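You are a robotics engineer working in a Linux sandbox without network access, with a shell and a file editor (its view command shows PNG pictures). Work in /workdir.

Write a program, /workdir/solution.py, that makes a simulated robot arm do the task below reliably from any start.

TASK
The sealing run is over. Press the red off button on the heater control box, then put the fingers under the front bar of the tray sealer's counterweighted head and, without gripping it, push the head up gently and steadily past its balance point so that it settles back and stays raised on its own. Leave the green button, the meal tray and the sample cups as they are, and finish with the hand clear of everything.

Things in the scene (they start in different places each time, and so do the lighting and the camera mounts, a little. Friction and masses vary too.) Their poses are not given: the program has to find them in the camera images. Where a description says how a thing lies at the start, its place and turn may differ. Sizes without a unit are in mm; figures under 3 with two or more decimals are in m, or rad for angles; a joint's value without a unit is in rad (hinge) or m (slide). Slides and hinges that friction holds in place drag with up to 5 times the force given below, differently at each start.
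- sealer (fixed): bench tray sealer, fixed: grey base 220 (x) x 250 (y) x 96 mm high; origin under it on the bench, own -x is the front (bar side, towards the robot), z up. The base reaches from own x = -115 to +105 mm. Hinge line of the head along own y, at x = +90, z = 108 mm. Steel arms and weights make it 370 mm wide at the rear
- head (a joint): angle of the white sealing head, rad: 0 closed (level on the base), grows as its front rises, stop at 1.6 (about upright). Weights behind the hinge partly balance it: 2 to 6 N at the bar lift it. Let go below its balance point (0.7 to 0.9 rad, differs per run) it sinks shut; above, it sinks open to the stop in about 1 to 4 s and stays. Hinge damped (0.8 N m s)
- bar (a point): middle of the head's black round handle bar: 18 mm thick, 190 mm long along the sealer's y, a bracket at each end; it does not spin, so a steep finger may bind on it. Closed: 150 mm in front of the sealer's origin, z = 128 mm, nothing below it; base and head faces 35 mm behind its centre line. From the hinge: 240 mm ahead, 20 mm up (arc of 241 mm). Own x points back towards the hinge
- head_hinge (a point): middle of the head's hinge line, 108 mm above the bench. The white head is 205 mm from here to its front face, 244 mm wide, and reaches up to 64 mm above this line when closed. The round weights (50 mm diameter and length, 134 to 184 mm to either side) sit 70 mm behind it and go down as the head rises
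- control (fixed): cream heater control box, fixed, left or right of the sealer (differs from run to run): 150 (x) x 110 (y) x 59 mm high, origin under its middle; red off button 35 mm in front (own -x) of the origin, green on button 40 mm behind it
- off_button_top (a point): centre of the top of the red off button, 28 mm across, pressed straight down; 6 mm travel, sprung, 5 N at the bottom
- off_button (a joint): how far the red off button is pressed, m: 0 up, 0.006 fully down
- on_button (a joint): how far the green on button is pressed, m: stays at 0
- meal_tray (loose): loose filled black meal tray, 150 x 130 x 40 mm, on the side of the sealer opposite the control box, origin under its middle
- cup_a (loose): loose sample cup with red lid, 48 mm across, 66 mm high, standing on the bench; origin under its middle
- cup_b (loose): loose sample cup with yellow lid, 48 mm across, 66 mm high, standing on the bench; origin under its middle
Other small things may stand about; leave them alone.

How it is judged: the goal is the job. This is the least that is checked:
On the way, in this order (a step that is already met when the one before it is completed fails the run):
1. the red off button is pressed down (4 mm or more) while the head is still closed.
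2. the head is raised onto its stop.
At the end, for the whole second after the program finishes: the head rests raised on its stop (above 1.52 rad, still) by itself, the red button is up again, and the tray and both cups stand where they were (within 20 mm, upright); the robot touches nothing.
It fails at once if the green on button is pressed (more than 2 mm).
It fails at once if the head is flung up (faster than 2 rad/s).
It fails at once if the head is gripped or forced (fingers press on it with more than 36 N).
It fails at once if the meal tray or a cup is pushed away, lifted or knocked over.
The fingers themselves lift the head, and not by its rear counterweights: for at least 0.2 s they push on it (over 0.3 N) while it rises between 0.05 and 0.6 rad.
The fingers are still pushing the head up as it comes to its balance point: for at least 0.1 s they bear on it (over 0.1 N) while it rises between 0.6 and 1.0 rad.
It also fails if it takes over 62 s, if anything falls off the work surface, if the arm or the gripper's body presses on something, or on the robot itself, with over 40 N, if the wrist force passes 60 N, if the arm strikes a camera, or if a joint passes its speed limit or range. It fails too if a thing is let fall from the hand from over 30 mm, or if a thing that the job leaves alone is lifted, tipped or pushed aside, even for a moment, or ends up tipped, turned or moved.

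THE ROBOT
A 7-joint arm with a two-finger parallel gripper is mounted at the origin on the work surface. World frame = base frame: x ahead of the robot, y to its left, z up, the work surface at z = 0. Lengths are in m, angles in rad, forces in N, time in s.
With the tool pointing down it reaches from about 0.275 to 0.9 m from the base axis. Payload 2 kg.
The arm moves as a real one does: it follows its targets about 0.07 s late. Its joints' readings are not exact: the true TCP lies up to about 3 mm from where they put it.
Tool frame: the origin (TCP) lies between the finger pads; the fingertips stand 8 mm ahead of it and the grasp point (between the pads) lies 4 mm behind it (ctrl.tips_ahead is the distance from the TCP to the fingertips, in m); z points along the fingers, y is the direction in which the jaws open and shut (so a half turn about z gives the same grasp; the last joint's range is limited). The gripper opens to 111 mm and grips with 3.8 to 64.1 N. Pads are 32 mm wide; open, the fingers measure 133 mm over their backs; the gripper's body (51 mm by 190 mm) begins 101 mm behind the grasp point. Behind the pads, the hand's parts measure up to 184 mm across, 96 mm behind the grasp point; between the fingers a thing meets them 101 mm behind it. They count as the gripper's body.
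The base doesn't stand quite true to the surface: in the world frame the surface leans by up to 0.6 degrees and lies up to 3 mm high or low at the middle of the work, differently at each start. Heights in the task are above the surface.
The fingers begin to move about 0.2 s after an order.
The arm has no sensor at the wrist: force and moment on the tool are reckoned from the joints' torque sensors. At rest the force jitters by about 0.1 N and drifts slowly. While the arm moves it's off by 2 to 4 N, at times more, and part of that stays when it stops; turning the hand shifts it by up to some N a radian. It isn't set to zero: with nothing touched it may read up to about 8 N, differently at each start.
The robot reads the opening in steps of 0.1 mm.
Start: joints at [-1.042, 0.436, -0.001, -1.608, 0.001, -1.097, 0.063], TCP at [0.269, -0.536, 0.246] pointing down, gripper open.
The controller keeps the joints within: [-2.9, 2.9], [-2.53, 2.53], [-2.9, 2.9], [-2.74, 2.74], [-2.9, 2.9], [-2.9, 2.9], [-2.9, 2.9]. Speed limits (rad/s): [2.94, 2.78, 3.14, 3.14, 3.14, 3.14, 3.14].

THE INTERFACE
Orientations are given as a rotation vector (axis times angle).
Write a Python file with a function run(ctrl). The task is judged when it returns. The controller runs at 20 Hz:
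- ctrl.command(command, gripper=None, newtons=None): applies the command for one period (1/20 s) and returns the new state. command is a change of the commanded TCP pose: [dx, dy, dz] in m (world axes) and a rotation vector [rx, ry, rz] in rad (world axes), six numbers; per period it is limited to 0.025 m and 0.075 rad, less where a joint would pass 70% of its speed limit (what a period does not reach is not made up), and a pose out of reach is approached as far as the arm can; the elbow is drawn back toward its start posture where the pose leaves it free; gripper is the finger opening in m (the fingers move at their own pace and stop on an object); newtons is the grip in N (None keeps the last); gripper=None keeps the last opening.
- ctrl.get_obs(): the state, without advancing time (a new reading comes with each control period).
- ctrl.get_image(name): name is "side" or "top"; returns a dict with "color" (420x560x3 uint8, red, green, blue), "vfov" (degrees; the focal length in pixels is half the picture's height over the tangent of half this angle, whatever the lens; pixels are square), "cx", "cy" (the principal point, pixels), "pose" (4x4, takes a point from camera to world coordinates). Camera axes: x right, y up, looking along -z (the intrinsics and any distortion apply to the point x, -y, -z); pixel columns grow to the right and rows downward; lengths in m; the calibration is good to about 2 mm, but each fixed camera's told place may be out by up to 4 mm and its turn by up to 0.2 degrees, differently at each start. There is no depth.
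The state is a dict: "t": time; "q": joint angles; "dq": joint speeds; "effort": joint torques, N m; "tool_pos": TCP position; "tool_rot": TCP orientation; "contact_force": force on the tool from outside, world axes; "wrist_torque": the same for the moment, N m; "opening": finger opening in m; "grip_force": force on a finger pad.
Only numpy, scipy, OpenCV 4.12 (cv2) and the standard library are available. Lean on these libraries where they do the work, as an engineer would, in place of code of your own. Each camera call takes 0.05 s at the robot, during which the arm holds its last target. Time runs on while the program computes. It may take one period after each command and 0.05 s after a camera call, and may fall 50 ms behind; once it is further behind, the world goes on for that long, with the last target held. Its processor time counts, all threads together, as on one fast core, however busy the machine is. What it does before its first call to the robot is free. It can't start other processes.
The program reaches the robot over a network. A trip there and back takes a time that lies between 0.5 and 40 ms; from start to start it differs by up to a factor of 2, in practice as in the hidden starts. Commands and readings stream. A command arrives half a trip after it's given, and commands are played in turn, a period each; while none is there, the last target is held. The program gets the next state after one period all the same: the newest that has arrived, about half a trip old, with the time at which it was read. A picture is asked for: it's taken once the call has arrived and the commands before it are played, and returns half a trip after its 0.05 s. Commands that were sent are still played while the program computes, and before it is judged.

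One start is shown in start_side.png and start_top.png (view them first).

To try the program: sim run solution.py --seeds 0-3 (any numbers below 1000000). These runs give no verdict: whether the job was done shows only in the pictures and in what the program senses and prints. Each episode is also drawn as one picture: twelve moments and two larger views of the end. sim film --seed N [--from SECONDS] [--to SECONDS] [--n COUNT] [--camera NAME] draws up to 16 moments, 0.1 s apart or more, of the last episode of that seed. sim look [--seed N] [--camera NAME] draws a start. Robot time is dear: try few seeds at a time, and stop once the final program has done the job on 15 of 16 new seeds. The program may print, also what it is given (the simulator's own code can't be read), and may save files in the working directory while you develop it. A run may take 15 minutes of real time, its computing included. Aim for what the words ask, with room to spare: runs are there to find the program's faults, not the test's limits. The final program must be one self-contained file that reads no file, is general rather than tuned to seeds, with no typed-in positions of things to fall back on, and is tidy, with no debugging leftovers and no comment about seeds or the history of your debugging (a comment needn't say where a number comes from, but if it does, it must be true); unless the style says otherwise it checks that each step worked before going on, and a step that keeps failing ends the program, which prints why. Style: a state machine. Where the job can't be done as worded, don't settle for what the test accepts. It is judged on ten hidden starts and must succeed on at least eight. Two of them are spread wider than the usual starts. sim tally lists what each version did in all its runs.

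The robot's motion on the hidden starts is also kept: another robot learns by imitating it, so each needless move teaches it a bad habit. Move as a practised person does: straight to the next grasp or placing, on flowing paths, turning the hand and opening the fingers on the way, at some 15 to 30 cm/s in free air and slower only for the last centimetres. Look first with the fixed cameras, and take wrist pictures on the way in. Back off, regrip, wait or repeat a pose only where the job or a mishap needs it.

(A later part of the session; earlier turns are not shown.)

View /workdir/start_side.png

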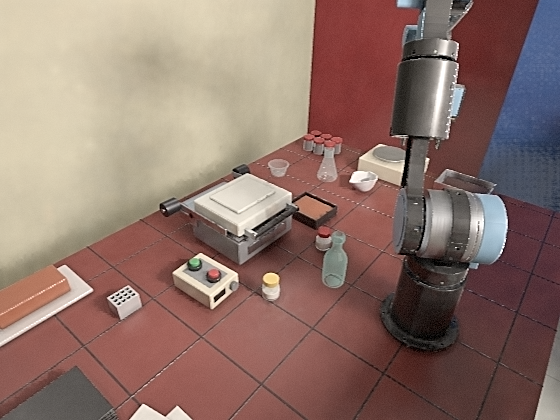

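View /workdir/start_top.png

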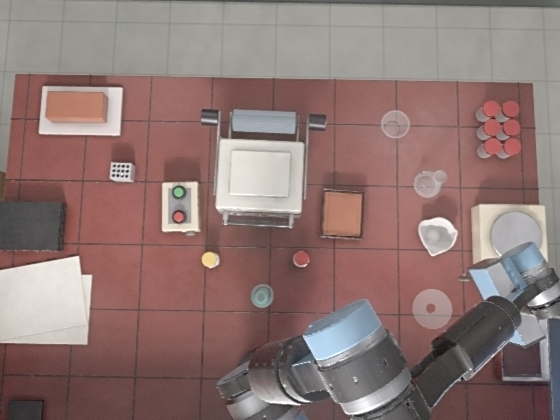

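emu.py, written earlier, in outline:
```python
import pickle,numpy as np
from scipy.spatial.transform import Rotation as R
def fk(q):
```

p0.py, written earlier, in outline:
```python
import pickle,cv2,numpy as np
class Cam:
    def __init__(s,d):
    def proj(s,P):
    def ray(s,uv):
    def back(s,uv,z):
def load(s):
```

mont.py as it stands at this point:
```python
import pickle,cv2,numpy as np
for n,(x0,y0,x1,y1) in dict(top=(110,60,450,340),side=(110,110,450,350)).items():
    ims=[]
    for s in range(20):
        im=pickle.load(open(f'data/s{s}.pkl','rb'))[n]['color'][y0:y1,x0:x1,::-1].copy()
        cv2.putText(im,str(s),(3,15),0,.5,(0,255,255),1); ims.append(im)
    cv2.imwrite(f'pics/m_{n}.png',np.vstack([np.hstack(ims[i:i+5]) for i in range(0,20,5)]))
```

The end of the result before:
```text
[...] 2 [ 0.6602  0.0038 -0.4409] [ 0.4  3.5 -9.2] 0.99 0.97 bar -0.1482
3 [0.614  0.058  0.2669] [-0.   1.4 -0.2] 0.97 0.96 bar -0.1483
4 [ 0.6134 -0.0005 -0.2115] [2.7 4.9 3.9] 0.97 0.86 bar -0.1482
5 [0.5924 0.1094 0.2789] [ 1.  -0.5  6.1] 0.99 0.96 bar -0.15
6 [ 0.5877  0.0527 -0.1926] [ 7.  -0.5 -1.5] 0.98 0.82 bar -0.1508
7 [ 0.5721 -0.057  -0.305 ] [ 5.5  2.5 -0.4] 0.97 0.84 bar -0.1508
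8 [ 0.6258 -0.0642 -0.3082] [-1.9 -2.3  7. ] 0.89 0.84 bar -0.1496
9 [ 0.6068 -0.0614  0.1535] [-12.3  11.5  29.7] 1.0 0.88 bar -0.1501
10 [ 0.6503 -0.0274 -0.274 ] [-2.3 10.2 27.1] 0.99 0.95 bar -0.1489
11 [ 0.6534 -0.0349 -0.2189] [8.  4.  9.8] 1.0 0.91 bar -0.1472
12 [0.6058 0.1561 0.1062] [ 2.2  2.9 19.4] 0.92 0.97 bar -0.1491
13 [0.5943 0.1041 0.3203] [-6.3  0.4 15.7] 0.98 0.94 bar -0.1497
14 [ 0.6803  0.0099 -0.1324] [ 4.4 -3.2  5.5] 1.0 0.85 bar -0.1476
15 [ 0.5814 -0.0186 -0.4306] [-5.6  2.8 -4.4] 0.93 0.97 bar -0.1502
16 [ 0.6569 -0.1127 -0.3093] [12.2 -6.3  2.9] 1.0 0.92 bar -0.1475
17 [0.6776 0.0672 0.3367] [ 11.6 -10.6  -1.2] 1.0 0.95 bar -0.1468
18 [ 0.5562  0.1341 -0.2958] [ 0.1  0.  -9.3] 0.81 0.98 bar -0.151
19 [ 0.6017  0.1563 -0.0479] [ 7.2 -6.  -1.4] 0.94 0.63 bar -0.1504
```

```bash
cd /workdir; cat > emu3.py <<'E'
from emu import *
from scipy.optimize import least_squares
log,_=pickle.load(open('data/kin.pkl','rb'));Q=np.array([l['q'] for l in log])
def step2(q,P,M,K,W,lam):
    qq=q.copy()
    for it in range(2):
        p,m,J,_=fk(qq);e=np.r_[P-p,R.from_matrix(M@m.T).as_rotvec()]
        Ji=(W[:,None]*J.T)@np.linalg.inv(J*W@J.T+lam**2*np.eye(6));d=Ji@e
        if it==0:d=d+(np.eye(7)-Ji@J)@(K*(Q0-qq))
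        qq=np.clip(qq+d,-LIM,LIM)
    return qq
def f(v):
    q=Q0.copy();P,M,_,_=fk(q);o=[]
    for l in log:
        P=P+l['c'][:3];M=R.from_rotvec(l['c'][3:]).as_matrix()@M;q=step2(q,P,M,v[:7],np.r_[1,np.exp(v[7:13])],v[13]);o.append(q)
    o=np.array(o);return (o[:-2]*.7+.3*o[1:-1]-Q[2:]).ravel()
if __name__=='__main__':
  r=least_squares(f,np.r_[0,0,.03,0,0,0,0,np.zeros(6),.01],x_scale=np.r_[[.01]*7,[1]*6,.01],max_nfev=25);print(r.x,np.abs(r.fun).mean(),np.abs(r.fun).max())
E
time python emu3.py
```

```text
[-0.003  0.016  0.028  0.014  0.023 -0.02   0.016  0.661 -0.036 -0.391 -0.08   0.319  0.158 -0.   ] 0.01686941234486829 0.287347659855562

real	1m32.212s
user	1m39.474s
sys	0m0.117s
```

```bash
cd /workdir; cat > p2.py <<'E'
from p0 import *
def blobs(c,red):
    im=cv2.GaussianBlur(c.im,(0,0),.7).astype(float);r,g,b=im.transpose(2,0,1)
    s=(r-np.maximum(g,b))/(r+20) if red else (g-np.maximum(r,b))/(g+20)
    return s
for s in range(20):
    t,sd=load(s);_,x,y,a,_,_=rough(t);o=np.array([x+.017*np.cos(a),y+.017*np.sin(a)])
    g=blobs(t,0);n,l,st,ce=cv2.connectedComponentsWithStats((g>.15).astype(np.uint8));k=1+st[1:,4].argmax();G=t.back(ce[k],.075)
    r=blobs(t,1);n2,l2,st2,ce2=cv2.connectedComponentsWithStats((r>.3).astype(np.uint8))
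    Ps=t.back(ce2,.075);e=np.abs(np.linalg.norm(Ps-G,axis=1)-.075)+(st2[:,4]<30)+(st2[:,4]>130);j=e.argmin()
    d=Ps[j,:2]-o;Rm=np.array([[np.cos(a),np.sin(a)],[-np.sin(a),np.cos(a)]])
    gs=blobs(sd,0);u=sd.proj(G).astype(int);w=gs[u[1]-12:u[1]+12,u[0]-12:u[0]+12];m=w>w.max()*.6;v,uu=np.nonzero(m);uv=[uu.mean()+u[0]-12,v.mean()+u[1]-12]
    k2=np.linalg.lstsq(np.c_[t.ray(ce[k]),-sd.ray(uv)],sd.o-t.o,rcond=None)[0];z=(t.o+k2[0]*t.ray(ce[k]))[2]
    print(s,'g',n-1,st[k,4],g.max().round(2),'r',st2[j,4],r[l2==j].max().round(2),np.median(r[150:300,150:400]).round(2),'sep',np.linalg.norm(Ps[j]-G).round(4),Ps[j,:2],Rm@d,(np.arctan2(*(G-Ps[j])[1::-1])-a).round(2),'z',z.round(4))
E
python p2.py
```

```text
0 g 1 62 0.22 r 87 0.44 0.27 sep 0.0766 [ 0.4383 -0.1999] [-0.1396 -0.2397] 0.03 z 0.0653
1 g 1 86 0.23 r 83 0.44 0.26 sep 0.0756 [ 0.5764 -0.3018] [-0.144  -0.2561] 0.0 z 0.0682
2 g 1 68 0.22 r 75 0.43 0.29 sep 0.078 [ 0.4216 -0.1512] [-0.149  -0.2416] -0.07 z 0.0628
3 g 1 73 0.23 r 57 0.4 0.27 sep 0.0732 [ 0.5547 -0.2204] [-0.1319 -0.2532] -0.05 z 0.0706
4 g 1 60 0.21 r 66 0.41 0.27 sep 0.0768 [ 0.4343 -0.2114] [-0.1327 -0.2431] -0.07 z 0.0696
5 g 1 88 0.24 r 86 0.44 0.27 sep 0.0755 [0.377  0.3045] [-0.1541  0.2456] -0.06 z 0.0734
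6 g 1 69 0.22 r 71 0.43 0.25 sep 0.0762 [0.5107 0.3254] [-0.1245  0.2589] -0.03 z 0.0751
7 g 1 79 0.22 r 89 0.46 0.27 sep 0.0756 [ 0.373  -0.2551] [-0.1308 -0.2466] 0.05 z 0.069
8 g 1 87 0.23 r 82 0.45 0.27 sep 0.074 [0.5771 0.2105] [-0.1291  0.2487] -0.03 z 0.0739
9 g 1 97 0.25 r 76 0.43 0.28 sep 0.0738 [0.4356 0.1648] [-0.1346  0.2492] 0.07 z 0.0612
10 g 1 42 0.2 r 53 0.4 0.27 sep 0.0759 [ 0.4465 -0.2207] [-0.1427 -0.2399] 0.04 z 0.0657
11 g 1 90 0.24 r 73 0.43 0.28 sep 0.0737 [0.5611 0.2461] [-0.1468  0.2544] -0.06 z 0.0743
12 g 1 84 0.24 r 77 0.43 0.27 sep 0.076 [ 0.5031 -0.0977] [-0.1284 -0.2431] -0.06 z 0.0694
13 g 1 58 0.22 r 70 0.43 0.25 sep 0.0749 [ 0.5477 -0.1626] [-0.1294 -0.2389] -0.09 z 0.075
14 g 1 94 0.24 r 97 0.47 0.28 sep 0.0752 [0.577  0.2719] [-0.1351  0.2458] 0.03 z 0.0733
15 g 1 46 0.22 r 68 0.42 0.24 sep 0.0743 [0.5581 0.2605] [-0.1388  0.2435] -0.01 z 0.0687
16 g 1 75 0.23 r 79 0.44 0.27 sep 0.0758 [ 0.4358 -0.3008] [-0.153  -0.2473] 0.05 z 0.076
17 g 1 76 0.23 r 72 0.44 0.27 sep 0.0747 [0.4547 0.2486] [-0.146   0.2462] 0.04 z 0.0847
18 g 1 99 0.25 r 79 0.45 0.26 sep 0.0739 [0.5094 0.408 ] [-0.1225  0.2483] -0.0 z 0.0708
19 g 1 57 0.22 r 75 0.43 0.26 sep 0.0742 [0.4673 0.4131] [-0.147   0.2506] 0.04 z 0.0814
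```

```bash
cd /workdir; cat > solution.py <<'E'
"""Switch the sealer's heater off, then push its head up until it stays raised.

The shut fingers press the red button, scoop in under the handle bar and carry
it along its arc past the balance point. Units are m, rad, N and s.
"""
from collections import deque
from dataclasses import dataclass
from itertools import product

import cv2
import numpy as np
from scipy.interpolate import BSpline
from scipy.ndimage import map_coordinates
from scipy.optimize import minimize
from scipy.spatial.transform import Rotation, Slerp

PERIOD = 0.05
UP = np.array([0.0, 0.0, 1.0])

# Sealer, in its own frame. Bar and white head are given from the hinge, closed.
HINGE = np.array([0.090, 0.0, 0.108])
BAR = np.array([-0.240, 0.0, 0.020])
BAR_RADIUS = 0.009
HEAD_BOX = np.array(list(product((-0.205, -0.002), (-0.1215, 0.1215), (0.011, 0.052))))
HEAD_SIZE = np.ptp(HEAD_BOX, axis=0)[:2]
HEAD_RAISED = 1.52

# Control box.
BUTTON_HEIGHT = 0.074
BUTTON_RADIUS = 0.014
BUTTON_SPACING = 0.075

# Arm and hand.
SHOULDER = np.array([0.0, 0.0, 0.308])
ARM_PLANE_OFFSET = 0.038      # the hand works this far to the right of the base axis
WRIST_TO_TCP = 0.347
WRIST_MIN_REACH = 0.250       # shoulder to wrist, with the elbow short of its limit
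FINGER_HALF_WIDTH = 0.016
GRIP = 20.0

# Motion.
FREE_SPEED = 0.28
TURN_SPEED = 0.9
ACCELERATION = 0.6
TRAVEL_HEIGHT = 0.23          # fingertips over the closed head and the bench's clutter
HOVER = 0.014                 # fingertips over the button when the press begins
BUMP_FORCE = 22.0

# Press.
TOUCH_FORCE = 1.5
BOTTOM_FORCE = 7.0
SEEK_SPEED = 0.020
PRESS_SPEED = 0.008
MIN_STROKE = 0.004

# Lift.
PITCH_RANGE = (0.75, 1.25)    # of the fingers below level, seen along the bar
MAX_VEER = 0.35               # of the fingers out of the arm's plane, seen from above
OVERLAP = 0.015               # fingertips behind the bar's centre line
ENTRY_GAP = 0.013             # between fingers and bar on the way in
RELEASE_ANGLE = 1.15
LIFT_SPEED = 0.12

MAX_TRIES = 3


class StepFailed(Exception):
    """A step did not have the effect it should have."""


# ---------------------------------------------------------------- perception

class View:
    """One picture with its pinhole model."""

    def __init__(self, shot):
        self.color = shot["color"]
        self.focal = self.color.shape[0] / 2 / np.tan(np.radians(shot["vfov"]) / 2)
        self.centre = np.array([shot["cx"], shot["cy"]])
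        self.axes = shot["pose"][:3, :3] * [1, -1, -1]
        self.origin = shot["pose"][:3, 3]
        self.white = cv2.GaussianBlur(self.color.min(axis=2).astype(np.float32), (0, 0), 0.7)

    def project(self, points):
        local = (points - self.origin) @ self.axes
        return local[..., :2] / local[..., 2:] * self.focal + self.centre

    def on_plane(self, pixels, height):
        flat = (np.asarray(pixels, float) - self.centre) / self.focal
        rays = np.concatenate([flat, np.ones_like(flat[..., :1])], axis=-1) @ self.axes.T
        return self.origin + rays * (height - self.origin[2]) / rays[..., 2:]


def sample(image, pixels):
    return map_coordinates(image, [pixels[..., 1], pixels[..., 0]], order=1, mode="nearest")


@dataclass
class Sealer:
    x: float
    y: float
    yaw: float

    def __post_init__(self):
        self.axes = Rotation.from_euler("z", self.yaw).as_matrix()
        self.origin = np.array([self.x, self.y, 0.0])

    def to_world(self, points):
        return self.origin + np.asarray(points) @ self.axes.T

    def to_own(self, points):
        return (points - self.origin) @ self.axes

    def on_head(self, points, angle):
        """World places of points on the head when it is open by `angle`."""
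        c, s = np.cos(angle), np.sin(angle)
        return self.to_world(HINGE + points @ np.array([[c, 0, -s], [0, 1, 0], [s, 0, c]]))


def outline_contrast(view, corners):
    """Mean drop in whiteness across the outline of a box, from inside to outside."""
    hull = cv2.convexHull(view.project(corners).astype(np.float32), returnPoints=False)[:, 0]
    start = view.project(corners[hull])
    sides = np.roll(start, -1, axis=0) - start
    lengths = np.linalg.norm(sides, axis=1)
    outward = (sides[:, ::-1] * [1, -1] / lengths[:, None])[:, None]
    points = start[:, None] + np.linspace(0.08, 0.92, 24)[:, None] * sides[:, None]
    drop = sample(view.white, points - 1.2 * outward) - sample(view.white, points + 1.2 * outward)
    return np.average(drop.mean(axis=1), weights=lengths)


def guess_sealer(view):
    """The white patch that best matches the closed head's rectangle."""
    best, best_error = None, 0.04
    for level in np.percentile(view.white, 99) * np.array([0.9, 0.8, 0.7, 0.6]):
        mask = cv2.morphologyEx((view.white > level).astype(np.uint8), cv2.MORPH_OPEN,
                                np.ones((7, 7), np.uint8))
        for contour in cv2.findContours(mask, cv2.RETR_EXTERNAL, cv2.CHAIN_APPROX_SIMPLE)[0]:
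            outline = view.on_plane(contour[:, 0], HINGE[2] + HEAD_BOX[:, 2].max())
            outline = outline[:, :2].astype(np.float32)
            centre, size, degrees = cv2.minAreaRect(outline)
            error = np.abs(np.sort(size) - HEAD_SIZE).sum()
            if error < best_error and cv2.contourArea(outline) > 0.85 * np.prod(size):
                yaw = np.radians((degrees + 90 * (size[0] > size[1]) + 90) % 180 - 90)
                back = -(HINGE[0] + HEAD_BOX[:, 0].mean())
                best = np.array([centre[0] + back * np.cos(yaw), centre[1] + back * np.sin(yaw), yaw])
                best_error = error
    if best is None:
        raise StepFailed("the closed sealer head is not in the top picture")
    return best


def find_sealer(view):
    guess = guess_sealer(view)
    simplex = guess + np.vstack([np.zeros(3), np.diag([0.004, 0.004, 0.02])])
    fit = minimize(lambda pose: -outline_contrast(view, Sealer(*pose).on_head(HEAD_BOX, 0.0)),
                   guess, method="Nelder-Mead",
                   options=dict(initial_simplex=simplex, xatol=3e-4, fatol=0.1, maxfev=120))
    return Sealer(*fit.x)


def find_off_button(view, sealer):
    """Top of the red disc that has a green disc one button spacing behind it."""
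    cell = 0.002
    own = np.stack(np.meshgrid(np.arange(-0.30, 0.15, cell), np.arange(-0.42, 0.42, cell),
                               [BUTTON_HEIGHT], indexing="ij"), axis=-1)[:, :, 0]
    pixels = view.project(sealer.to_world(own)).astype(np.float32)
    plan = cv2.remap(view.color, pixels, None, cv2.INTER_LINEAR).astype(np.float32)
    red, green, blue = cv2.split(plan)

    radius = np.hypot(*np.mgrid[-12:13, -12:13]) * cell / BUTTON_RADIUS
    disc, ring = radius < 1.0, (radius > 1.15) & (radius < 1.65)
    spot = disc / disc.sum() - ring / ring.sum()
    redness = cv2.filter2D(red - np.maximum(green, blue), -1, spot)
    greenness = np.minimum(cv2.filter2D(green - np.maximum(red, blue), -1, spot),
                           cv2.filter2D(green - np.maximum(red, blue), -1, disc / disc.sum()))

    on_button = own[np.unravel_index(greenness.argmax(), greenness.shape)]
    behind = on_button - own
    redness *= ((np.abs(np.linalg.norm(behind, axis=-1) - BUTTON_SPACING) < 0.010)
                & (behind[..., 0] > 0.6 * BUTTON_SPACING))
    if greenness.max() < 10 or redness.max() < 25:
        raise StepFailed("the red and green buttons are not in the top picture")
    weights = np.maximum(redness - 0.8 * redness.max(), 0)
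    return sealer.to_world(np.tensordot(weights, own, 2) / weights.sum())


def head_angle(view, sealer):
    """The angle at which the head's outline best fits the picture."""
    angles = np.arange(0.0, 1.72, 0.01)
    return angles[np.argmax([outline_contrast(view, sealer.on_head(HEAD_BOX, a)) for a in angles])]


# ------------------------------------------------------------------ planning

def attitude(pointing, across):
    """Fingers along `pointing`, their upper edges square to the direction `across`."""
    x = np.cross(pointing, across)
    x /= np.linalg.norm(x)
    return Rotation.from_matrix(np.column_stack([x, np.cross(pointing, x), pointing]))


def spline_path(points, turns, count=150):
    """A smooth path that rounds the corners of a chain of poses."""
    knots = np.r_[0, 0, np.linspace(0, 1, len(points) - 1), 1, 1]
    relative = [(turn * turns[0].inv()).as_rotvec() for turn in turns]
    curve = BSpline(knots, np.hstack([points, relative]), 2)(np.linspace(0, 1, count))
    return curve[:, :3], Rotation.from_rotvec(curve[:, 3:]) * turns[0]


def timed(points, turns, speeds):
    """One pose per period along a path, from rest to rest, within the speed limits."""
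    moves = np.diff(points, axis=0)
    angles = (turns[1:] * turns[:-1].inv()).magnitude()
    steps = np.maximum(np.hypot(np.linalg.norm(moves, axis=1), angles * FREE_SPEED / TURN_SPEED / 2), 1e-9)
    bends = np.linalg.norm(np.diff(moves / steps[:, None], axis=0), axis=1) * 2 / (steps[1:] + steps[:-1])
    limit = np.broadcast_to(speeds, len(points)).astype(float)
    limit[1:] = np.minimum(limit[1:], TURN_SPEED * steps / np.maximum(angles, 1e-9))
    limit[1:-1] = np.minimum(limit[1:-1], np.sqrt(ACCELERATION / np.maximum(bends, 1e-9)))
    limit[[0, -1]] = 0.0
    along = np.r_[0, np.cumsum(steps)]
    speed = np.sqrt(np.min(limit ** 2 + 2 * ACCELERATION * np.abs(along[:, None] - along), axis=1))
    clock = np.r_[0, np.cumsum(2 * steps / (speed[1:] + speed[:-1]))]
    ticks = np.linspace(0, clock[-1], int(np.ceil(clock[-1] / PERIOD)) + 1)[1:]
    return (np.column_stack([np.interp(ticks, clock, axis) for axis in points.T]),
            Slerp(clock, turns)(ticks))


class Lift:
    """Hand poses at the bar.

    The fingers stay near the arm's own plane, which keeps the elbow from
    swinging as the wrist straightens, and lie as flat as the reach allows.
    """

    def __init__(self, sealer, tips_ahead):
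        self.sealer, self.tips_ahead = sealer, tips_ahead
        bar = sealer.on_head(BAR, 0.0)
        arm_plane = np.arctan2(bar[1], bar[0]) + np.arcsin(ARM_PLANE_OFFSET / np.hypot(*bar[:2]))
        self.skew = np.sign(arm_plane - sealer.yaw) * max(abs(arm_plane - sealer.yaw) - MAX_VEER, 0.0)
        for self.pitch in np.arange(*PITCH_RANGE, 0.02):
            point, turn = self.under()
            if np.linalg.norm(point - turn.apply(UP) * WRIST_TO_TCP - SHOULDER) > WRIST_MIN_REACH:
                return
        raise StepFailed("the bar is too close to the robot to get the fingers under it")

    def pose(self, angle, pitch, gap, depth):
        """Fingers `gap` below the bar of a head open by `angle`, tips `depth` past it."""
        c, s = np.cos(pitch), np.sin(pitch)
        forward, normal, pointing = np.array(
            [[c, 0, -s], [s, 0, c], [c, c * np.tan(self.skew), -s]]) @ self.sealer.axes.T
        pointing /= np.linalg.norm(pointing)
        tips = (self.sealer.on_head(BAR, angle) + depth * forward
                - (BAR_RADIUS + gap + FINGER_HALF_WIDTH) * normal)
        return tips - self.tips_ahead * pointing, attitude(pointing, self.sealer.axes[:, 1])

    def depth(self, angle, gap):
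        """How far past the bar the tips go to stay midway to the head's face."""
        slope = self.pitch - angle
        return (OVERLAP + (BAR_RADIUS + gap) * np.sin(slope)) / np.cos(slope)

    def under(self):
        return self.pose(0.0, self.pitch, ENTRY_GAP, self.depth(0.0, ENTRY_GAP))

    def entry(self):
        """Poses that scoop from in front of the bar to under it."""
        return [self.pose(0.0, self.pitch + 0.22, 2 * ENTRY_GAP, -0.020),
                self.pose(0.0, self.pitch + 0.13, 1.3 * ENTRY_GAP, 0.4 * self.depth(0.0, ENTRY_GAP)),
                self.under()]

    def arc(self):
        """Up to the bar and along its arc. The depth shrinks all the way, so the
        bar slides toward the tips, the direction in which it cannot bind."""
        stages = [(0.0, gap) for gap in np.linspace(ENTRY_GAP, 0.0, 8, endpoint=False)]
        stages += [(angle, 0.0) for angle in np.linspace(0.0, RELEASE_ANGLE, 70)]
        points, turns = zip(*(self.pose(a, self.pitch, g, self.depth(a, g)) for a, g in stages))
        speeds = LIFT_SPEED * np.interp([angle for angle, _ in stages], [0.04, 0.2], [0.45, 1.0])
        return np.array(points), Rotation.concatenate(turns), speeds


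# -------------------------------------------------------------------- motion

class Arm:
    """Streams poses to the controller and keeps track of the commanded one."""

    def __init__(self, ctrl):
        self.ctrl = ctrl
        self.obs = ctrl.get_obs()
        self.adopt_reading()

    def adopt_reading(self):
        self.point = np.array(self.obs["tool_pos"])
        self.turn = Rotation.from_rotvec(self.obs["tool_rot"])

    @property
    def force(self):
        return np.array(self.obs["contact_force"])

    def step(self, point, turn):
        change = np.r_[point - self.point, (turn * self.turn.inv()).as_rotvec()]
        self.obs = self.ctrl.command(change, gripper=0.0, newtons=GRIP)
        self.point, self.turn = point, turn

    def hold(self, periods):
        for _ in range(periods):
            self.step(self.point, self.turn)

    def follow(self, points, turns, speeds=FREE_SPEED, guarded=True):
        """Run along a path; stop if the hand meets something or leaves the path."""
        unloaded = self.force
        recent = deque([self.point], maxlen=8)
        for point, turn in zip(*timed(points, turns, speeds)):
            self.step(point, turn)
            recent.append(point)
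            bumped = guarded and np.linalg.norm(self.force - unloaded) > BUMP_FORCE
            astray = np.linalg.norm(np.array(recent) - self.obs["tool_pos"], axis=1).min() > 0.015
            if bumped or astray:
                self.hold(4)
                self.adopt_reading()
                raise StepFailed("the hand met resistance" if bumped else "the hand left its path")

    def move(self, poses, speeds=FREE_SPEED, guarded=True):
        """Flow from the present pose past the given poses to the last one."""
        points, turns = zip((self.point, self.turn), *poses)
        self.follow(*spline_path(np.array(points), turns), speeds, guarded)

    def shift(self, offset, speed=FREE_SPEED):
        """Back away from a contact in a straight line."""
        self.move([(self.point + share * offset, self.turn) for share in (0.5, 1.0)], speed, guarded=False)


# ------------------------------------------------------------- state machine

class Job:
    """Each state does one step, checks it and returns the next state."""

    def __init__(self, ctrl):
        self.ctrl = ctrl
        self.arm = Arm(ctrl)
        self.sealer = self.button = self.lift = None
        self.home = (self.arm.point, self.arm.turn)

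    def picture(self):
        return View(self.ctrl.get_image("top"))

    def look(self):
        view = self.picture()
        self.sealer = find_sealer(view)
        self.button = find_off_button(view, self.sealer)
        self.lift = Lift(self.sealer, self.ctrl.tips_ahead)
        return self.reach_button

    def reach_button(self):
        arm = self.arm
        down = attitude(-UP, self.sealer.axes[:, 1])
        hover = self.button + (HOVER + self.ctrl.tips_ahead) * UP
        above = np.r_[hover[:2], TRAVEL_HEIGHT + self.ctrl.tips_ahead]
        way = above - arm.point
        near = max(1 - 0.18 / np.linalg.norm(way), 0.5)
        partly = Slerp([0, 1], Rotation.concatenate([arm.turn, down]))(near)
        arm.move([(arm.point + near * way, partly), (above, down), (hover, down)])
        return self.press

    def press(self):
        arm = self.arm
        lowest = self.button[2] + self.ctrl.tips_ahead - 0.020
        readings, touch_height, push = [], None, 0.0
        while push < BOTTOM_FORCE:
            if arm.point[2] < lowest:
                raise StepFailed("the fingers did not meet the button")
            arm.step(arm.point - UP * PERIOD * (SEEK_SPEED if touch_height is None else PRESS_SPEED), arm.turn)
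            if touch_height is None:
                readings.append(arm.force[2])
            push = arm.force[2] - np.median(readings[-10:])
            if touch_height is None and push > TOUCH_FORCE and len(readings) > 4:
                touch_height = arm.obs["tool_pos"][2]
        arm.hold(4)
        return self.reach_under

    def reach_under(self):
        arm, sealer = self.arm, self.sealer
        entry = self.lift.entry()
        start, front = sealer.to_own(arm.point), sealer.to_own(entry[0][0])
        tilt = Slerp([0, 1], Rotation.concatenate([arm.turn, entry[0][1]]))
        height = front[2] + 0.025
        arm.move([(arm.point + 0.06 * UP, arm.turn),
                  (sealer.to_world([front[0], 0.75 * start[1], height]), tilt(0.25)),
                  (sealer.to_world([front[0] - 0.005, 0.2 * start[1], height]), tilt(0.8)),
                  *entry], np.interp(np.linspace(0, 1, 150), [0.6, 0.85], [FREE_SPEED, 0.10]))
        return self.raise_head

    def raise_head(self):
        self.arm.follow(*self.lift.arc())
        return self.withdraw

    def withdraw(self):
        self.arm.shift(-0.08 * self.sealer.axes[:, 0], 0.2)
        return self.confirm

    def confirm(self):
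        for _ in range(12):
            print(self.ctrl.get_obs()["t"], head_angle(self.picture(), self.sealer))
            self.arm.hold(4)
        return None


def run(ctrl):
    job = Job(ctrl)
    state = job.look
    while state is not None:
        try:
            state = state()
        except StepFailed as failure:
            print(f"Stopped in {state.__name__}: {failure}.")
            return
E
cat > off.py <<'E'
import sys,time,pickle,numpy as np,solution as S
from emu import *
from emu3 import step2
K=np.array([0,.016,.028,.014,.02,0,.01])
class C:
    tips_ahead=.008
    def __init__(s): s.q=Q0.copy();s.P,s.M,_,_=fk(s.q);s.log=[];s.t=0;s.f=np.zeros(3);s.bz=None
    def get_obs(s):
        p,m,_,_=fk(s.q);return dict(t=s.t,q=s.q,tool_pos=p,tool_rot=R.from_matrix(m).as_rotvec(),contact_force=s.f)
    def command(s,c,**k):
        s.P=s.P+c[:3];s.M=R.from_rotvec(c[3:]).as_matrix()@s.M;s.q=step2(s.q,s.P,s.M,K,np.ones(7),.003);s.t+=.05;s.log.append(s.q);return s.get_obs()
def box(lo,hi,n=(3,9,5)): return np.stack(np.meshgrid(*[np.linspace(a,b,k) for a,b,k in zip(lo,hi,n)]),-1).reshape(-1,3)
FING=box([-.016,-.011,-.105],[.016,.011,.008],(3,3,40));BODY=np.vstack([box([-.026,-.095,-.195],[.026,.095,-.1],(3,25,8)),box([-.025,-.025,-.3],[.025,.025,-.195]),box([-.05,-.09,-.39],[.05,.09,-.3])])
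def dbox(p,lo,hi): return np.linalg.norm(np.maximum(np.maximum(lo-p,p-hi),0),axis=1).min()
def trial(se,btn,name):
    c=C();j=S.Job(c);j.sealer=se;j.button=btn;j.lift=S.Lift(se,.008);mk=[0]
    j.reach_button();mk.append(len(c.log))
    for i in range(10):j.arm.step(j.arm.point-[0,0,.002],j.arm.turn)
    j.reach_under();mk.append(len(c.log));j.raise_head();mk.append(len(c.log));j.withdraw()
    Q=np.array(c.log);V=np.abs(np.diff(Q,axis=0))/.05/VL;cl=dict(head=9,bar=9,bodybar=9,bottle=9,cup=9,tipz=9)
    for i,q in enumerate(Q[:mk[2]]):
        p,m,_,_=fk(q);F=p+FING@m.T;B=p+BODY@m.T;W=np.vstack([F,B]);o=se.to_own(W)
        cl['head']=min(cl['head'],dbox(o,[-.115,-.135,0],[.2,.135,.165]))
        db=lambda o:min(dbox(o,[-.15,-.1,.128],[-.15,.1,.128])-.009,dbox(np.c_[o[:,0],abs(o[:,1]),o[:,2]],[-.16,.088,.118],[-.115,.104,.14]))
        cl['bar']=min(cl['bar'],db(o[:len(F)]));cl['bodybar']=min(cl['bodybar'],db(o[len(F):]))
        cl['bottle']=min(cl['bottle'],dbox(W,[.25,.018,0],[.25,.018,.155])-.02,dbox(W,[.25,.018,0],[.25,.018,.09])-.033)
        cl['cup']=min(cl['cup'],dbox(np.c_[o[:,0],abs(o[:,1]),o[:,2]],[-.3,.11,0],[-.205,.26,.066]));cl['tipz']=min(cl['tipz'],W[:,2].min())
    print(name,'pitch %.0f skew %.0f'%(np.degrees(j.lift.pitch),np.degrees(j.lift.skew)),'T',np.diff(mk)/20,'v%.2f q3 %.2f q4 %.2f q5 %.2f q7 %.2f trav %.1f'%(V.max(),*np.abs(Q[:,[2,3,4,6]]).max(0),np.abs(np.diff(Q[mk[1]:],axis=0)).sum()),{k:int(v*1000) for k,v in cl.items()})
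    return np.abs(np.diff(Q[mk[1]:],axis=0)).sum()
if __name__=='__main__':
  for a in sys.argv[1:]: exec('S.'+a)
  T=[]
  for s in range(20):
    d=pickle.load(open(f'data/s{s}.pkl','rb'));t=time.time();v=S.View(d['top']);se=S.find_sealer(v);b=S.find_off_button(v,se);t=time.time()-t
    if len(sys.argv)==1:print(s,np.array([se.x,se.y,se.yaw]),b,'%.2fs'%t,S.head_angle(v,se))
    try:T.append(trial(se,b,s))
    except S.StepFailed as e:print(s,e)
  print(np.mean(T))
E
python off.py; for v in 0 0.2 1.5; do echo $v; python off.py MAX_VEER=$v; done
```

```text
0 [ 0.61   0.022 -0.13 ] [ 0.439 -0.2    0.074] 0.11s 0.0
0 pitch 51 skew 0 T [2.35 3.   3.2 ] v2.01 q3 1.10 q4 2.58 q5 1.17 q7 1.54 trav 16.2 {'head': 16, 'bar': 12, 'bodybar': 43, 'bottle': 59, 'cup': 47, 'tipz': 54}
1 [ 0.67  -0.026  0.174] [ 0.577 -0.3    0.074] 0.10s 0.0
1 the hand left its path
2 [ 0.661  0.004 -0.439] [ 0.422 -0.152  0.074] 0.11s 0.0
2 pitch 43 skew 17 T [2.45 2.9  3.1 ] v1.21 q3 1.04 q4 2.47 q5 0.58 q7 1.28 trav 12.7 {'head': 18, 'bar': 13, 'bodybar': 33, 'bottle': 53, 'cup': 39, 'tipz': 58}
3 [0.615 0.058 0.269] [ 0.551 -0.22   0.074] 0.10s 0.0
3 pitch 49 skew -0 T [2.6 3.  3.2] v2.26 q3 0.54 q4 2.54 q5 2.34 q7 2.90 trav 17.1 {'head': 19, 'bar': 12, 'bodybar': 46, 'bottle': 57, 'cup': 54, 'tipz': 56}
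4 [ 0.614 -0.001 -0.21 ] [ 0.434 -0.213  0.074] 0.10s 0.0
4 pitch 49 skew 0 T [2.3 3.  3.2] v2.11 q3 1.16 q4 2.57 q5 1.15 q7 1.60 trav 15.9 {'head': 18, 'bar': 13, 'bodybar': 45, 'bottle': 55, 'cup': 57, 'tipz': 56}
5 [0.592 0.11  0.278] [0.376 0.307 0.074] 0.10s 0.0
5 pitch 54 skew -0 T [4.05 3.   3.3 ] v1.18 q3 0.74 q4 2.68 q5 2.63 q7 2.47 trav 15.6 {'head': 20, 'bar': 12, 'bodybar': 37, 'bottle': 66, 'cup': 35, 'tipz': 50}
6 [ 0.588  0.053 -0.191] [0.511 0.325 0.074] 0.11s 0.0
6 pitch 53 skew 6 T [4.15 3.05 3.25] v0.52 q3 1.17 q4 2.58 q5 0.65 q7 1.36 trav 12.9 {'head': 19, 'bar': 12, 'bodybar': 33, 'bottle': 40, 'cup': 61, 'tipz': 51}
7 [ 0.573 -0.057 -0.308] [ 0.372 -0.256  0.074] 0.08s 0.0
7 the hand left its path
8 [ 0.626 -0.065 -0.309] [0.577 0.211 0.074] 0.08s 0.0
8 pitch 44 skew 0 T [3.85 2.95 3.1 ] v0.64 q3 1.16 q4 2.56 q5 0.54 q7 1.25 trav 12.3 {'head': 20, 'bar': 13, 'bodybar': 52, 'bottle': 60, 'cup': 58, 'tipz': 59}
9 [ 0.607 -0.061  0.154] [0.435 0.165 0.074] 0.07s 0.0
9 pitch 46 skew -0 T [3.6  2.95 3.15] v1.72 q3 0.46 q4 2.52 q5 2.19 q7 2.90 trav 16.9 {'head': 19, 'bar': 12, 'bodybar': 48, 'bottle': 50, 'cup': 54, 'tipz': 58}
10 [ 0.651 -0.028 -0.273] [ 0.446 -0.222  0.074] 0.09s 0.0
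10 pitch 43 skew 1 T [2.3 2.9 3.1] v1.33 q3 1.10 q4 2.51 q5 0.48 q7 0.90 trav 12.4 {'head': 17, 'bar': 13, 'bodybar': 51, 'bottle': 70, 'cup': 44, 'tipz': 60}
11 [ 0.654 -0.035 -0.215] [0.561 0.248 0.074] 0.10s 0.0
11 pitch 43 skew 0 T [3.95 2.95 3.1 ] v0.59 q3 1.04 q4 2.54 q5 0.49 q7 1.11 trav 11.7 {'head': 20, 'bar': 13, 'bodybar': 53, 'bottle': 71, 'cup': 37, 'tipz': 60}
12 [0.606 0.157 0.107] [ 0.503 -0.097  0.074] 0.09s 0.0
12 pitch 48 skew 0 T [2.8  2.95 3.15] v1.79 q3 1.10 q4 2.58 q5 0.70 q7 1.00 trav 14.0 {'head': 15, 'bar': 13, 'bodybar': 47, 'bottle': 60, 'cup': 59, 'tipz': 57}
13 [0.594 0.104 0.323] [ 0.548 -0.162  0.074] 0.07s 0.0
13 the hand left its path
14 [ 0.681  0.01  -0.128] [0.577 0.273 0.074] 0.08s 0.0
14 pitch 43 skew 0 T [4.05 2.95 3.1 ] v0.53 q3 0.93 q4 2.49 q5 0.43 q7 0.98 trav 10.9 {'head': 20, 'bar': 13, 'bodybar': 53, 'bottle': 73, 'cup': 52, 'tipz': 60}
15 [ 0.582 -0.019 -0.432] [0.558 0.262 0.074] 0.07s 0.0
15 pitch 54 skew 15 T [4.   3.05 3.3 ] v0.48 q3 1.19 q4 2.57 q5 0.53 q7 1.40 trav 12.7 {'head': 18, 'bar': 12, 'bodybar': 23, 'bottle': 36, 'cup': 49, 'tipz': 49}
16 [ 0.657 -0.113 -0.31 ] [ 0.435 -0.3    0.074] 0.08s 0.0
16 pitch 43 skew 0 T [2.1 2.9 3.1] v1.06 q3 0.98 q4 2.53 q5 0.34 q7 0.49 trav 11.2 {'head': 20, 'bar': 13, 'bodybar': 53, 'bottle': 73, 'cup': 34, 'tipz': 60}
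17 [0.678 0.067 0.338] [0.455 0.249 0.074] 0.08s 0.0
17 pitch 43 skew -0 T [3.9 2.9 3.1] v1.58 q3 1.19 q4 2.68 q5 1.34 q7 1.08 trav 15.0 {'head': 20, 'bar': 13, 'bodybar': 53, 'bottle': 71, 'cup': 38, 'tipz': 60}
18 [ 0.556  0.135 -0.297] [0.508 0.409 0.074] 0.12s 0.0
18 pitch 56 skew 25 T [4.45 3.1  3.3 ] v0.53 q3 1.24 q4 2.57 q5 0.52 q7 1.56 trav 13.4 {'head': 18, 'bar': 12, 'bodybar': 14, 'bottle': 43, 'cup': 43, 'tipz': 46}
19 [ 0.602  0.157 -0.043] [0.468 0.415 0.074] 0.08s 0.0
19 pitch 45 skew 7 T [4.45 2.95 3.15] v0.73 q3 1.16 q4 2.56 q5 0.61 q7 1.42 trav 12.9 {'head': 19, 'bar': 13, 'bodybar': 42, 'bottle': 50, 'cup': 43, 'tipz': 58}
13.747172470039429
0
0 pitch 53 skew 17 T [2.35 3.   3.25] v1.23 q3 0.21 q4 2.65 q5 2.46 q7 2.46 trav 14.3 {'head': 16, 'bar': 12, 'bodybar': 23, 'bottle': 65, 'cup': 47, 'tipz': 50}
1 pitch 43 skew -11 T [2.45 2.95 3.1 ] v0.43 q3 0.55 q4 2.67 q5 0.39 q7 0.67 trav 10.7 {'head': 18, 'bar': 13, 'bodybar': 39, 'bottle': 62, 'cup': 49, 'tipz': 59}
2 pitch 43 skew 37 T [2.45 2.95 3.1 ] v0.47 q3 0.24 q4 2.69 q5 0.69 q7 0.92 trav 9.8 {'head': 16, 'bar': 13, 'bodybar': 15, 'bottle': 38, 'cup': 21, 'tipz': 56}
3 pitch 51 skew -9 T [2.6 3.  3.2] v0.36 q3 0.37 q4 2.68 q5 0.21 q7 0.56 trav 9.8 {'head': 19, 'bar': 12, 'bodybar': 34, 'bottle': 64, 'cup': 54, 'tipz': 53}
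4 pitch 53 skew 20 T [2.3  3.05 3.25] v1.13 q3 0.22 q4 2.65 q5 2.40 q7 2.43 trav 14.2 {'head': 18, 'bar': 12, 'bodybar': 20, 'bottle': 68, 'cup': 47, 'tipz': 50}
5 pitch 54 skew -2 T [4.05 3.   3.3 ] v0.33 q3 0.54 q4 2.66 q5 0.25 q7 0.74 trav 8.0 {'head': 19, 'bar': 12, 'bodybar': 35, 'bottle': 66, 'cup': 35, 'tipz': 50}
6 pitch 59 skew 26 T [4.15 3.15 3.4 ] v1.91 q3 0.67 q4 2.65 q5 2.56 q7 2.70 trav 14.9 {'head': 18, 'bar': 12, 'bodybar': 10, 'bottle': 52, 'cup': 42, 'tipz': 41}
7 pitch 60 skew 21 T [2.1  3.15 3.45] v2.50 q3 0.88 q4 2.65 q5 2.54 q7 2.65 trav 17.6 {'head': 18, 'bar': 12, 'bodybar': 11, 'bottle': 59, 'cup': 47, 'tipz': 39}
8 pitch 50 skew 20 T [3.85 3.   3.2 ] v0.73 q3 0.31 q4 2.64 q5 2.05 q7 2.09 trav 12.9 {'head': 18, 'bar': 12, 'bodybar': 24, 'bottle': 78, 'cup': 46, 'tipz': 53}
9 pitch 52 skew -15 T [3.6  3.   3.25] v0.45 q3 0.45 q4 2.67 q5 0.21 q7 0.49 trav 9.9 {'head': 18, 'bar': 12, 'bodybar': 26, 'bottle': 50, 'cup': 53, 'tipz': 51}
10 pitch 45 skew 21 T [2.3  2.95 3.15] v0.39 q3 0.50 q4 2.68 q5 1.02 q7 1.19 trav 10.5 {'head': 17, 'bar': 13, 'bodybar': 27, 'bottle': 73, 'cup': 42, 'tipz': 57}
11 pitch 44 skew 16 T [3.95 2.95 3.1 ] v0.46 q3 0.43 q4 2.63 q5 0.89 q7 0.99 trav 11.2 {'head': 18, 'bar': 13, 'bodybar': 33, 'bottle': 73, 'cup': 37, 'tipz': 58}
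12 pitch 51 skew 16 T [2.8 3.  3.2] v1.05 q3 0.35 q4 2.65 q5 2.34 q7 2.33 trav 14.0 {'head': 15, 'bar': 12, 'bodybar': 27, 'bottle': 71, 'cup': 52, 'tipz': 52}
13 pitch 54 skew -7 T [2.75 3.05 3.3 ] v0.38 q3 0.30 q4 2.66 q5 0.18 q7 0.51 trav 8.4 {'head': 13, 'bar': 12, 'bodybar': 31, 'bottle': 66, 'cup': 60, 'tipz': 49}
14 pitch 43 skew 15 T [4.05 2.95 3.1 ] v0.47 q3 0.37 q4 2.58 q5 0.56 q7 0.79 trav 10.0 {'head': 18, 'bar': 13, 'bodybar': 36, 'bottle': 71, 'cup': 47, 'tipz': 59}
15 pitch 61 skew 35 T [4.   3.15 3.45] v1.79 q3 0.55 q4 2.65 q5 2.52 q7 2.74 trav 14.4 {'head': 18, 'bar': 12, 'bodybar': 4, 'bottle': 49, 'cup': 31, 'tipz': 36}
16 pitch 43 skew 14 T [2.1 2.9 3.1] v0.41 q3 0.56 q4 2.68 q5 0.61 q7 0.75 trav 10.2 {'head': 18, 'bar': 13, 'bodybar': 36, 'bottle': 75, 'cup': 34, 'tipz': 59}
17 pitch 43 skew -13 T [3.9 2.9 3.1] v0.45 q3 0.44 q4 2.57 q5 0.37 q7 0.46 trav 8.0 {'head': 18, 'bar': 13, 'bodybar': 37, 'bottle': 65, 'cup': 38, 'tipz': 59}
18 pitch 65 skew 45 T [4.45 3.3  3.6 ] v1.70 q3 0.49 q4 2.65 q5 2.47 q7 2.81 trav 14.4 {'head': 18, 'bar': 12, 'bodybar': 0, 'bottle': 20, 'cup': 17, 'tipz': 27}
19 pitch 52 skew 27 T [4.45 3.   3.25] v0.76 q3 0.46 q4 2.64 q5 2.10 q7 2.21 trav 13.1 {'head': 17, 'bar': 12, 'bodybar': 16, 'bottle': 59, 'cup': 40, 'tipz': 50}
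11.811952364902101
0.2
0 pitch 52 skew 6 T [2.35 3.   3.25] v1.67 q3 0.93 q4 2.59 q5 0.89 q7 1.22 trav 15.4 {'head': 16, 'bar': 12, 'bodybar': 35, 'bottle': 62, 'cup': 47, 'tipz': 52}
1 the hand left its path
2 pitch 43 skew 25 T [2.45 2.9  3.1 ] v1.17 q3 0.80 q4 2.55 q5 0.36 q7 0.97 trav 12.4 {'head': 17, 'bar': 13, 'bodybar': 25, 'bottle': 44, 'cup': 35, 'tipz': 58}
3 pitch 49 skew -0 T [2.6 3.  3.2] v2.26 q3 0.54 q4 2.54 q5 2.34 q7 2.90 trav 17.1 {'head': 19, 'bar': 12, 'bodybar': 46, 'bottle': 57, 'cup': 54, 'tipz': 56}
4 pitch 51 skew 9 T [2.3 3.  3.2] v1.64 q3 0.97 q4 2.59 q5 0.81 q7 1.21 trav 15.2 {'head': 18, 'bar': 12, 'bodybar': 33, 'bottle': 62, 'cup': 57, 'tipz': 53}
5 pitch 54 skew -0 T [4.05 3.   3.3 ] v1.18 q3 0.74 q4 2.68 q5 2.63 q7 2.47 trav 15.6 {'head': 20, 'bar': 12, 'bodybar': 37, 'bottle': 66, 'cup': 35, 'tipz': 50}
6 pitch 57 skew 15 T [4.15 3.1  3.35] v0.39 q3 0.83 q4 2.59 q5 0.45 q7 1.05 trav 12.1 {'head': 19, 'bar': 12, 'bodybar': 20, 'bottle': 47, 'cup': 53, 'tipz': 46}
7 pitch 59 skew 10 T [2.1 3.1 3.4] v2.54 q3 0.79 q4 2.63 q5 1.23 q7 1.60 trav 16.8 {'head': 19, 'bar': 12, 'bodybar': 20, 'bottle': 57, 'cup': 57, 'tipz': 42}
8 pitch 49 skew 9 T [3.85 3.   3.2 ] v0.48 q3 0.97 q4 2.58 q5 0.44 q7 1.03 trav 11.9 {'head': 19, 'bar': 13, 'bodybar': 36, 'bottle': 74, 'cup': 57, 'tipz': 55}
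9 pitch 49 skew -3 T [3.6 3.  3.2] v1.50 q3 0.47 q4 2.51 q5 2.25 q7 2.90 trav 17.7 {'head': 19, 'bar': 12, 'bodybar': 42, 'bottle': 50, 'cup': 54, 'tipz': 56}
10 pitch 43 skew 10 T [2.3 2.9 3.1] v1.20 q3 0.93 q4 2.58 q5 0.29 q7 0.60 trav 11.9 {'head': 17, 'bar': 13, 'bodybar': 41, 'bottle': 67, 'cup': 44, 'tipz': 59}
11 pitch 43 skew 5 T [3.95 2.95 3.1 ] v0.56 q3 0.94 q4 2.57 q5 0.44 q7 1.03 trav 11.7 {'head': 19, 'bar': 13, 'bodybar': 47, 'bottle': 69, 'cup': 37, 'tipz': 60}
12 pitch 49 skew 4 T [2.8  2.95 3.2 ] v1.54 q3 1.01 q4 2.59 q5 0.59 q7 0.88 trav 13.7 {'head': 15, 'bar': 12, 'bodybar': 41, 'bottle': 63, 'cup': 59, 'tipz': 56}
13 the hand left its path
14 pitch 43 skew 3 T [4.05 2.95 3.1 ] v0.50 q3 0.84 q4 2.51 q5 0.40 q7 0.93 trav 10.8 {'head': 19, 'bar': 13, 'bodybar': 49, 'bottle': 73, 'cup': 52, 'tipz': 60}
15 pitch 58 skew 24 T [4.   3.1  3.35] v0.46 q3 0.84 q4 2.59 q5 0.38 q7 1.15 trav 12.4 {'head': 18, 'bar': 12, 'bodybar': 12, 'bottle': 43, 'cup': 45, 'tipz': 43}
16 pitch 43 skew 3 T [2.1 2.9 3.1] v1.02 q3 0.90 q4 2.55 q5 0.33 q7 0.38 trav 10.9 {'head': 19, 'bar': 13, 'bodybar': 49, 'bottle': 74, 'cup': 34, 'tipz': 60}
17 pitch 43 skew -2 T [3.9 2.9 3.1] v1.35 q3 0.90 q4 2.66 q5 1.30 q7 1.03 trav 13.2 {'head': 19, 'bar': 13, 'bodybar': 51, 'bottle': 70, 'cup': 38, 'tipz': 60}
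18 pitch 60 skew 34 T [4.45 3.15 3.45] v0.54 q3 0.86 q4 2.60 q5 0.38 q7 1.31 trav 13.2 {'head': 18, 'bar': 12, 'bodybar': 6, 'bottle': 32, 'cup': 33, 'tipz': 38}
19 pitch 50 skew 15 T [4.45 3.   3.2 ] v0.54 q3 0.96 q4 2.58 q5 0.50 q7 1.20 trav 12.8 {'head': 18, 'bar': 12, 'bodybar': 28, 'bottle': 54, 'cup': 43, 'tipz': 53}
13.621499948022926
1.5
0 pitch 51 skew 0 T [2.35 3.   3.2 ] v2.01 q3 1.10 q4 2.58 q5 1.17 q7 1.54 trav 16.2 {'head': 16, 'bar': 12, 'bodybar': 43, 'bottle': 59, 'cup': 47, 'tipz': 54}
1 the hand left its path
2 pitch 43 skew 0 T [2.45 2.9  3.1 ] v0.94 q3 1.16 q4 2.42 q5 0.90 q7 1.79 trav 12.9 {'head': 18, 'bar': 13, 'bodybar': 53, 'bottle': 80, 'cup': 39, 'tipz': 60}
3 pitch 49 skew -0 T [2.6 3.  3.2] v2.26 q3 0.54 q4 2.54 q5 2.34 q7 2.90 trav 17.1 {'head': 19, 'bar': 12, 'bodybar': 46, 'bottle': 57, 'cup': 54, 'tipz': 56}
4 pitch 48 skew 0 T [2.3  2.95 3.15] v2.35 q3 1.18 q4 2.57 q5 1.11 q7 1.49 trav 15.7 {'head': 18, 'bar': 13, 'bodybar': 47, 'bottle': 52, 'cup': 57, 'tipz': 57}
5 pitch 54 skew -0 T [4.05 3.   3.3 ] v1.18 q3 0.74 q4 2.68 q5 2.63 q7 2.47 trav 15.6 {'head': 20, 'bar': 12, 'bodybar': 37, 'bottle': 66, 'cup': 35, 'tipz': 50}
6 pitch 50 skew 0 T [4.15 3.   3.2 ] v0.62 q3 1.25 q4 2.57 q5 0.75 q7 1.55 trav 13.1 {'head': 20, 'bar': 13, 'bodybar': 44, 'bottle': 32, 'cup': 62, 'tipz': 55}
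7 the hand left its path
8 pitch 44 skew 0 T [3.85 2.95 3.1 ] v0.64 q3 1.16 q4 2.56 q5 0.54 q7 1.25 trav 12.3 {'head': 20, 'bar': 13, 'bodybar': 52, 'bottle': 60, 'cup': 58, 'tipz': 59}
9 pitch 46 skew -0 T [3.6  2.95 3.15] v1.72 q3 0.46 q4 2.52 q5 2.19 q7 2.90 trav 16.9 {'head': 19, 'bar': 12, 'bodybar': 48, 'bottle': 50, 'cup': 54, 'tipz': 58}
10 pitch 43 skew 0 T [2.3 2.9 3.1] v1.33 q3 1.11 q4 2.50 q5 0.51 q7 0.94 trav 12.4 {'head': 17, 'bar': 13, 'bodybar': 53, 'bottle': 70, 'cup': 44, 'tipz': 60}
11 pitch 43 skew 0 T [3.95 2.95 3.1 ] v0.59 q3 1.04 q4 2.54 q5 0.49 q7 1.11 trav 11.7 {'head': 20, 'bar': 13, 'bodybar': 53, 'bottle': 71, 'cup': 37, 'tipz': 60}
12 pitch 48 skew 0 T [2.8  2.95 3.15] v1.79 q3 1.10 q4 2.58 q5 0.70 q7 1.00 trav 14.0 {'head': 15, 'bar': 13, 'bodybar': 47, 'bottle': 60, 'cup': 59, 'tipz': 57}
13 the hand left its path
14 pitch 43 skew 0 T [4.05 2.95 3.1 ] v0.53 q3 0.93 q4 2.49 q5 0.43 q7 0.98 trav 10.9 {'head': 20, 'bar': 13, 'bodybar': 53, 'bottle': 73, 'cup': 52, 'tipz': 60}
15 pitch 43 skew 0 T [4.   2.95 3.1 ] v0.62 q3 1.32 q4 2.53 q5 0.64 q7 1.74 trav 12.4 {'head': 18, 'bar': 13, 'bodybar': 53, 'bottle': 12, 'cup': 49, 'tipz': 60}
16 pitch 43 skew 0 T [2.1 2.9 3.1] v1.06 q3 0.98 q4 2.53 q5 0.34 q7 0.49 trav 11.2 {'head': 20, 'bar': 13, 'bodybar': 53, 'bottle': 73, 'cup': 34, 'tipz': 60}
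17 pitch 43 skew -0 T [3.9 2.9 3.1] v1.58 q3 1.19 q4 2.68 q5 1.34 q7 1.08 trav 15.0 {'head': 20, 'bar': 13, 'bodybar': 53, 'bottle': 71, 'cup': 38, 'tipz': 60}
18 pitch 43 skew 0 T [4.45 2.95 3.1 ] v0.49 q3 1.31 q4 2.45 q5 0.69 q7 2.00 trav 11.8 {'head': 20, 'bar': 13, 'bodybar': 53, 'bottle': 80, 'cup': 62, 'tipz': 60}
19 pitch 43 skew 0 T [4.45 2.95 3.1 ] v0.74 q3 1.22 q4 2.53 q5 0.67 q7 1.55 trav 12.7 {'head': 20, 'bar': 13, 'bodybar': 53, 'bottle': 57, 'cup': 43, 'tipz': 60}
13.626129439427446
```

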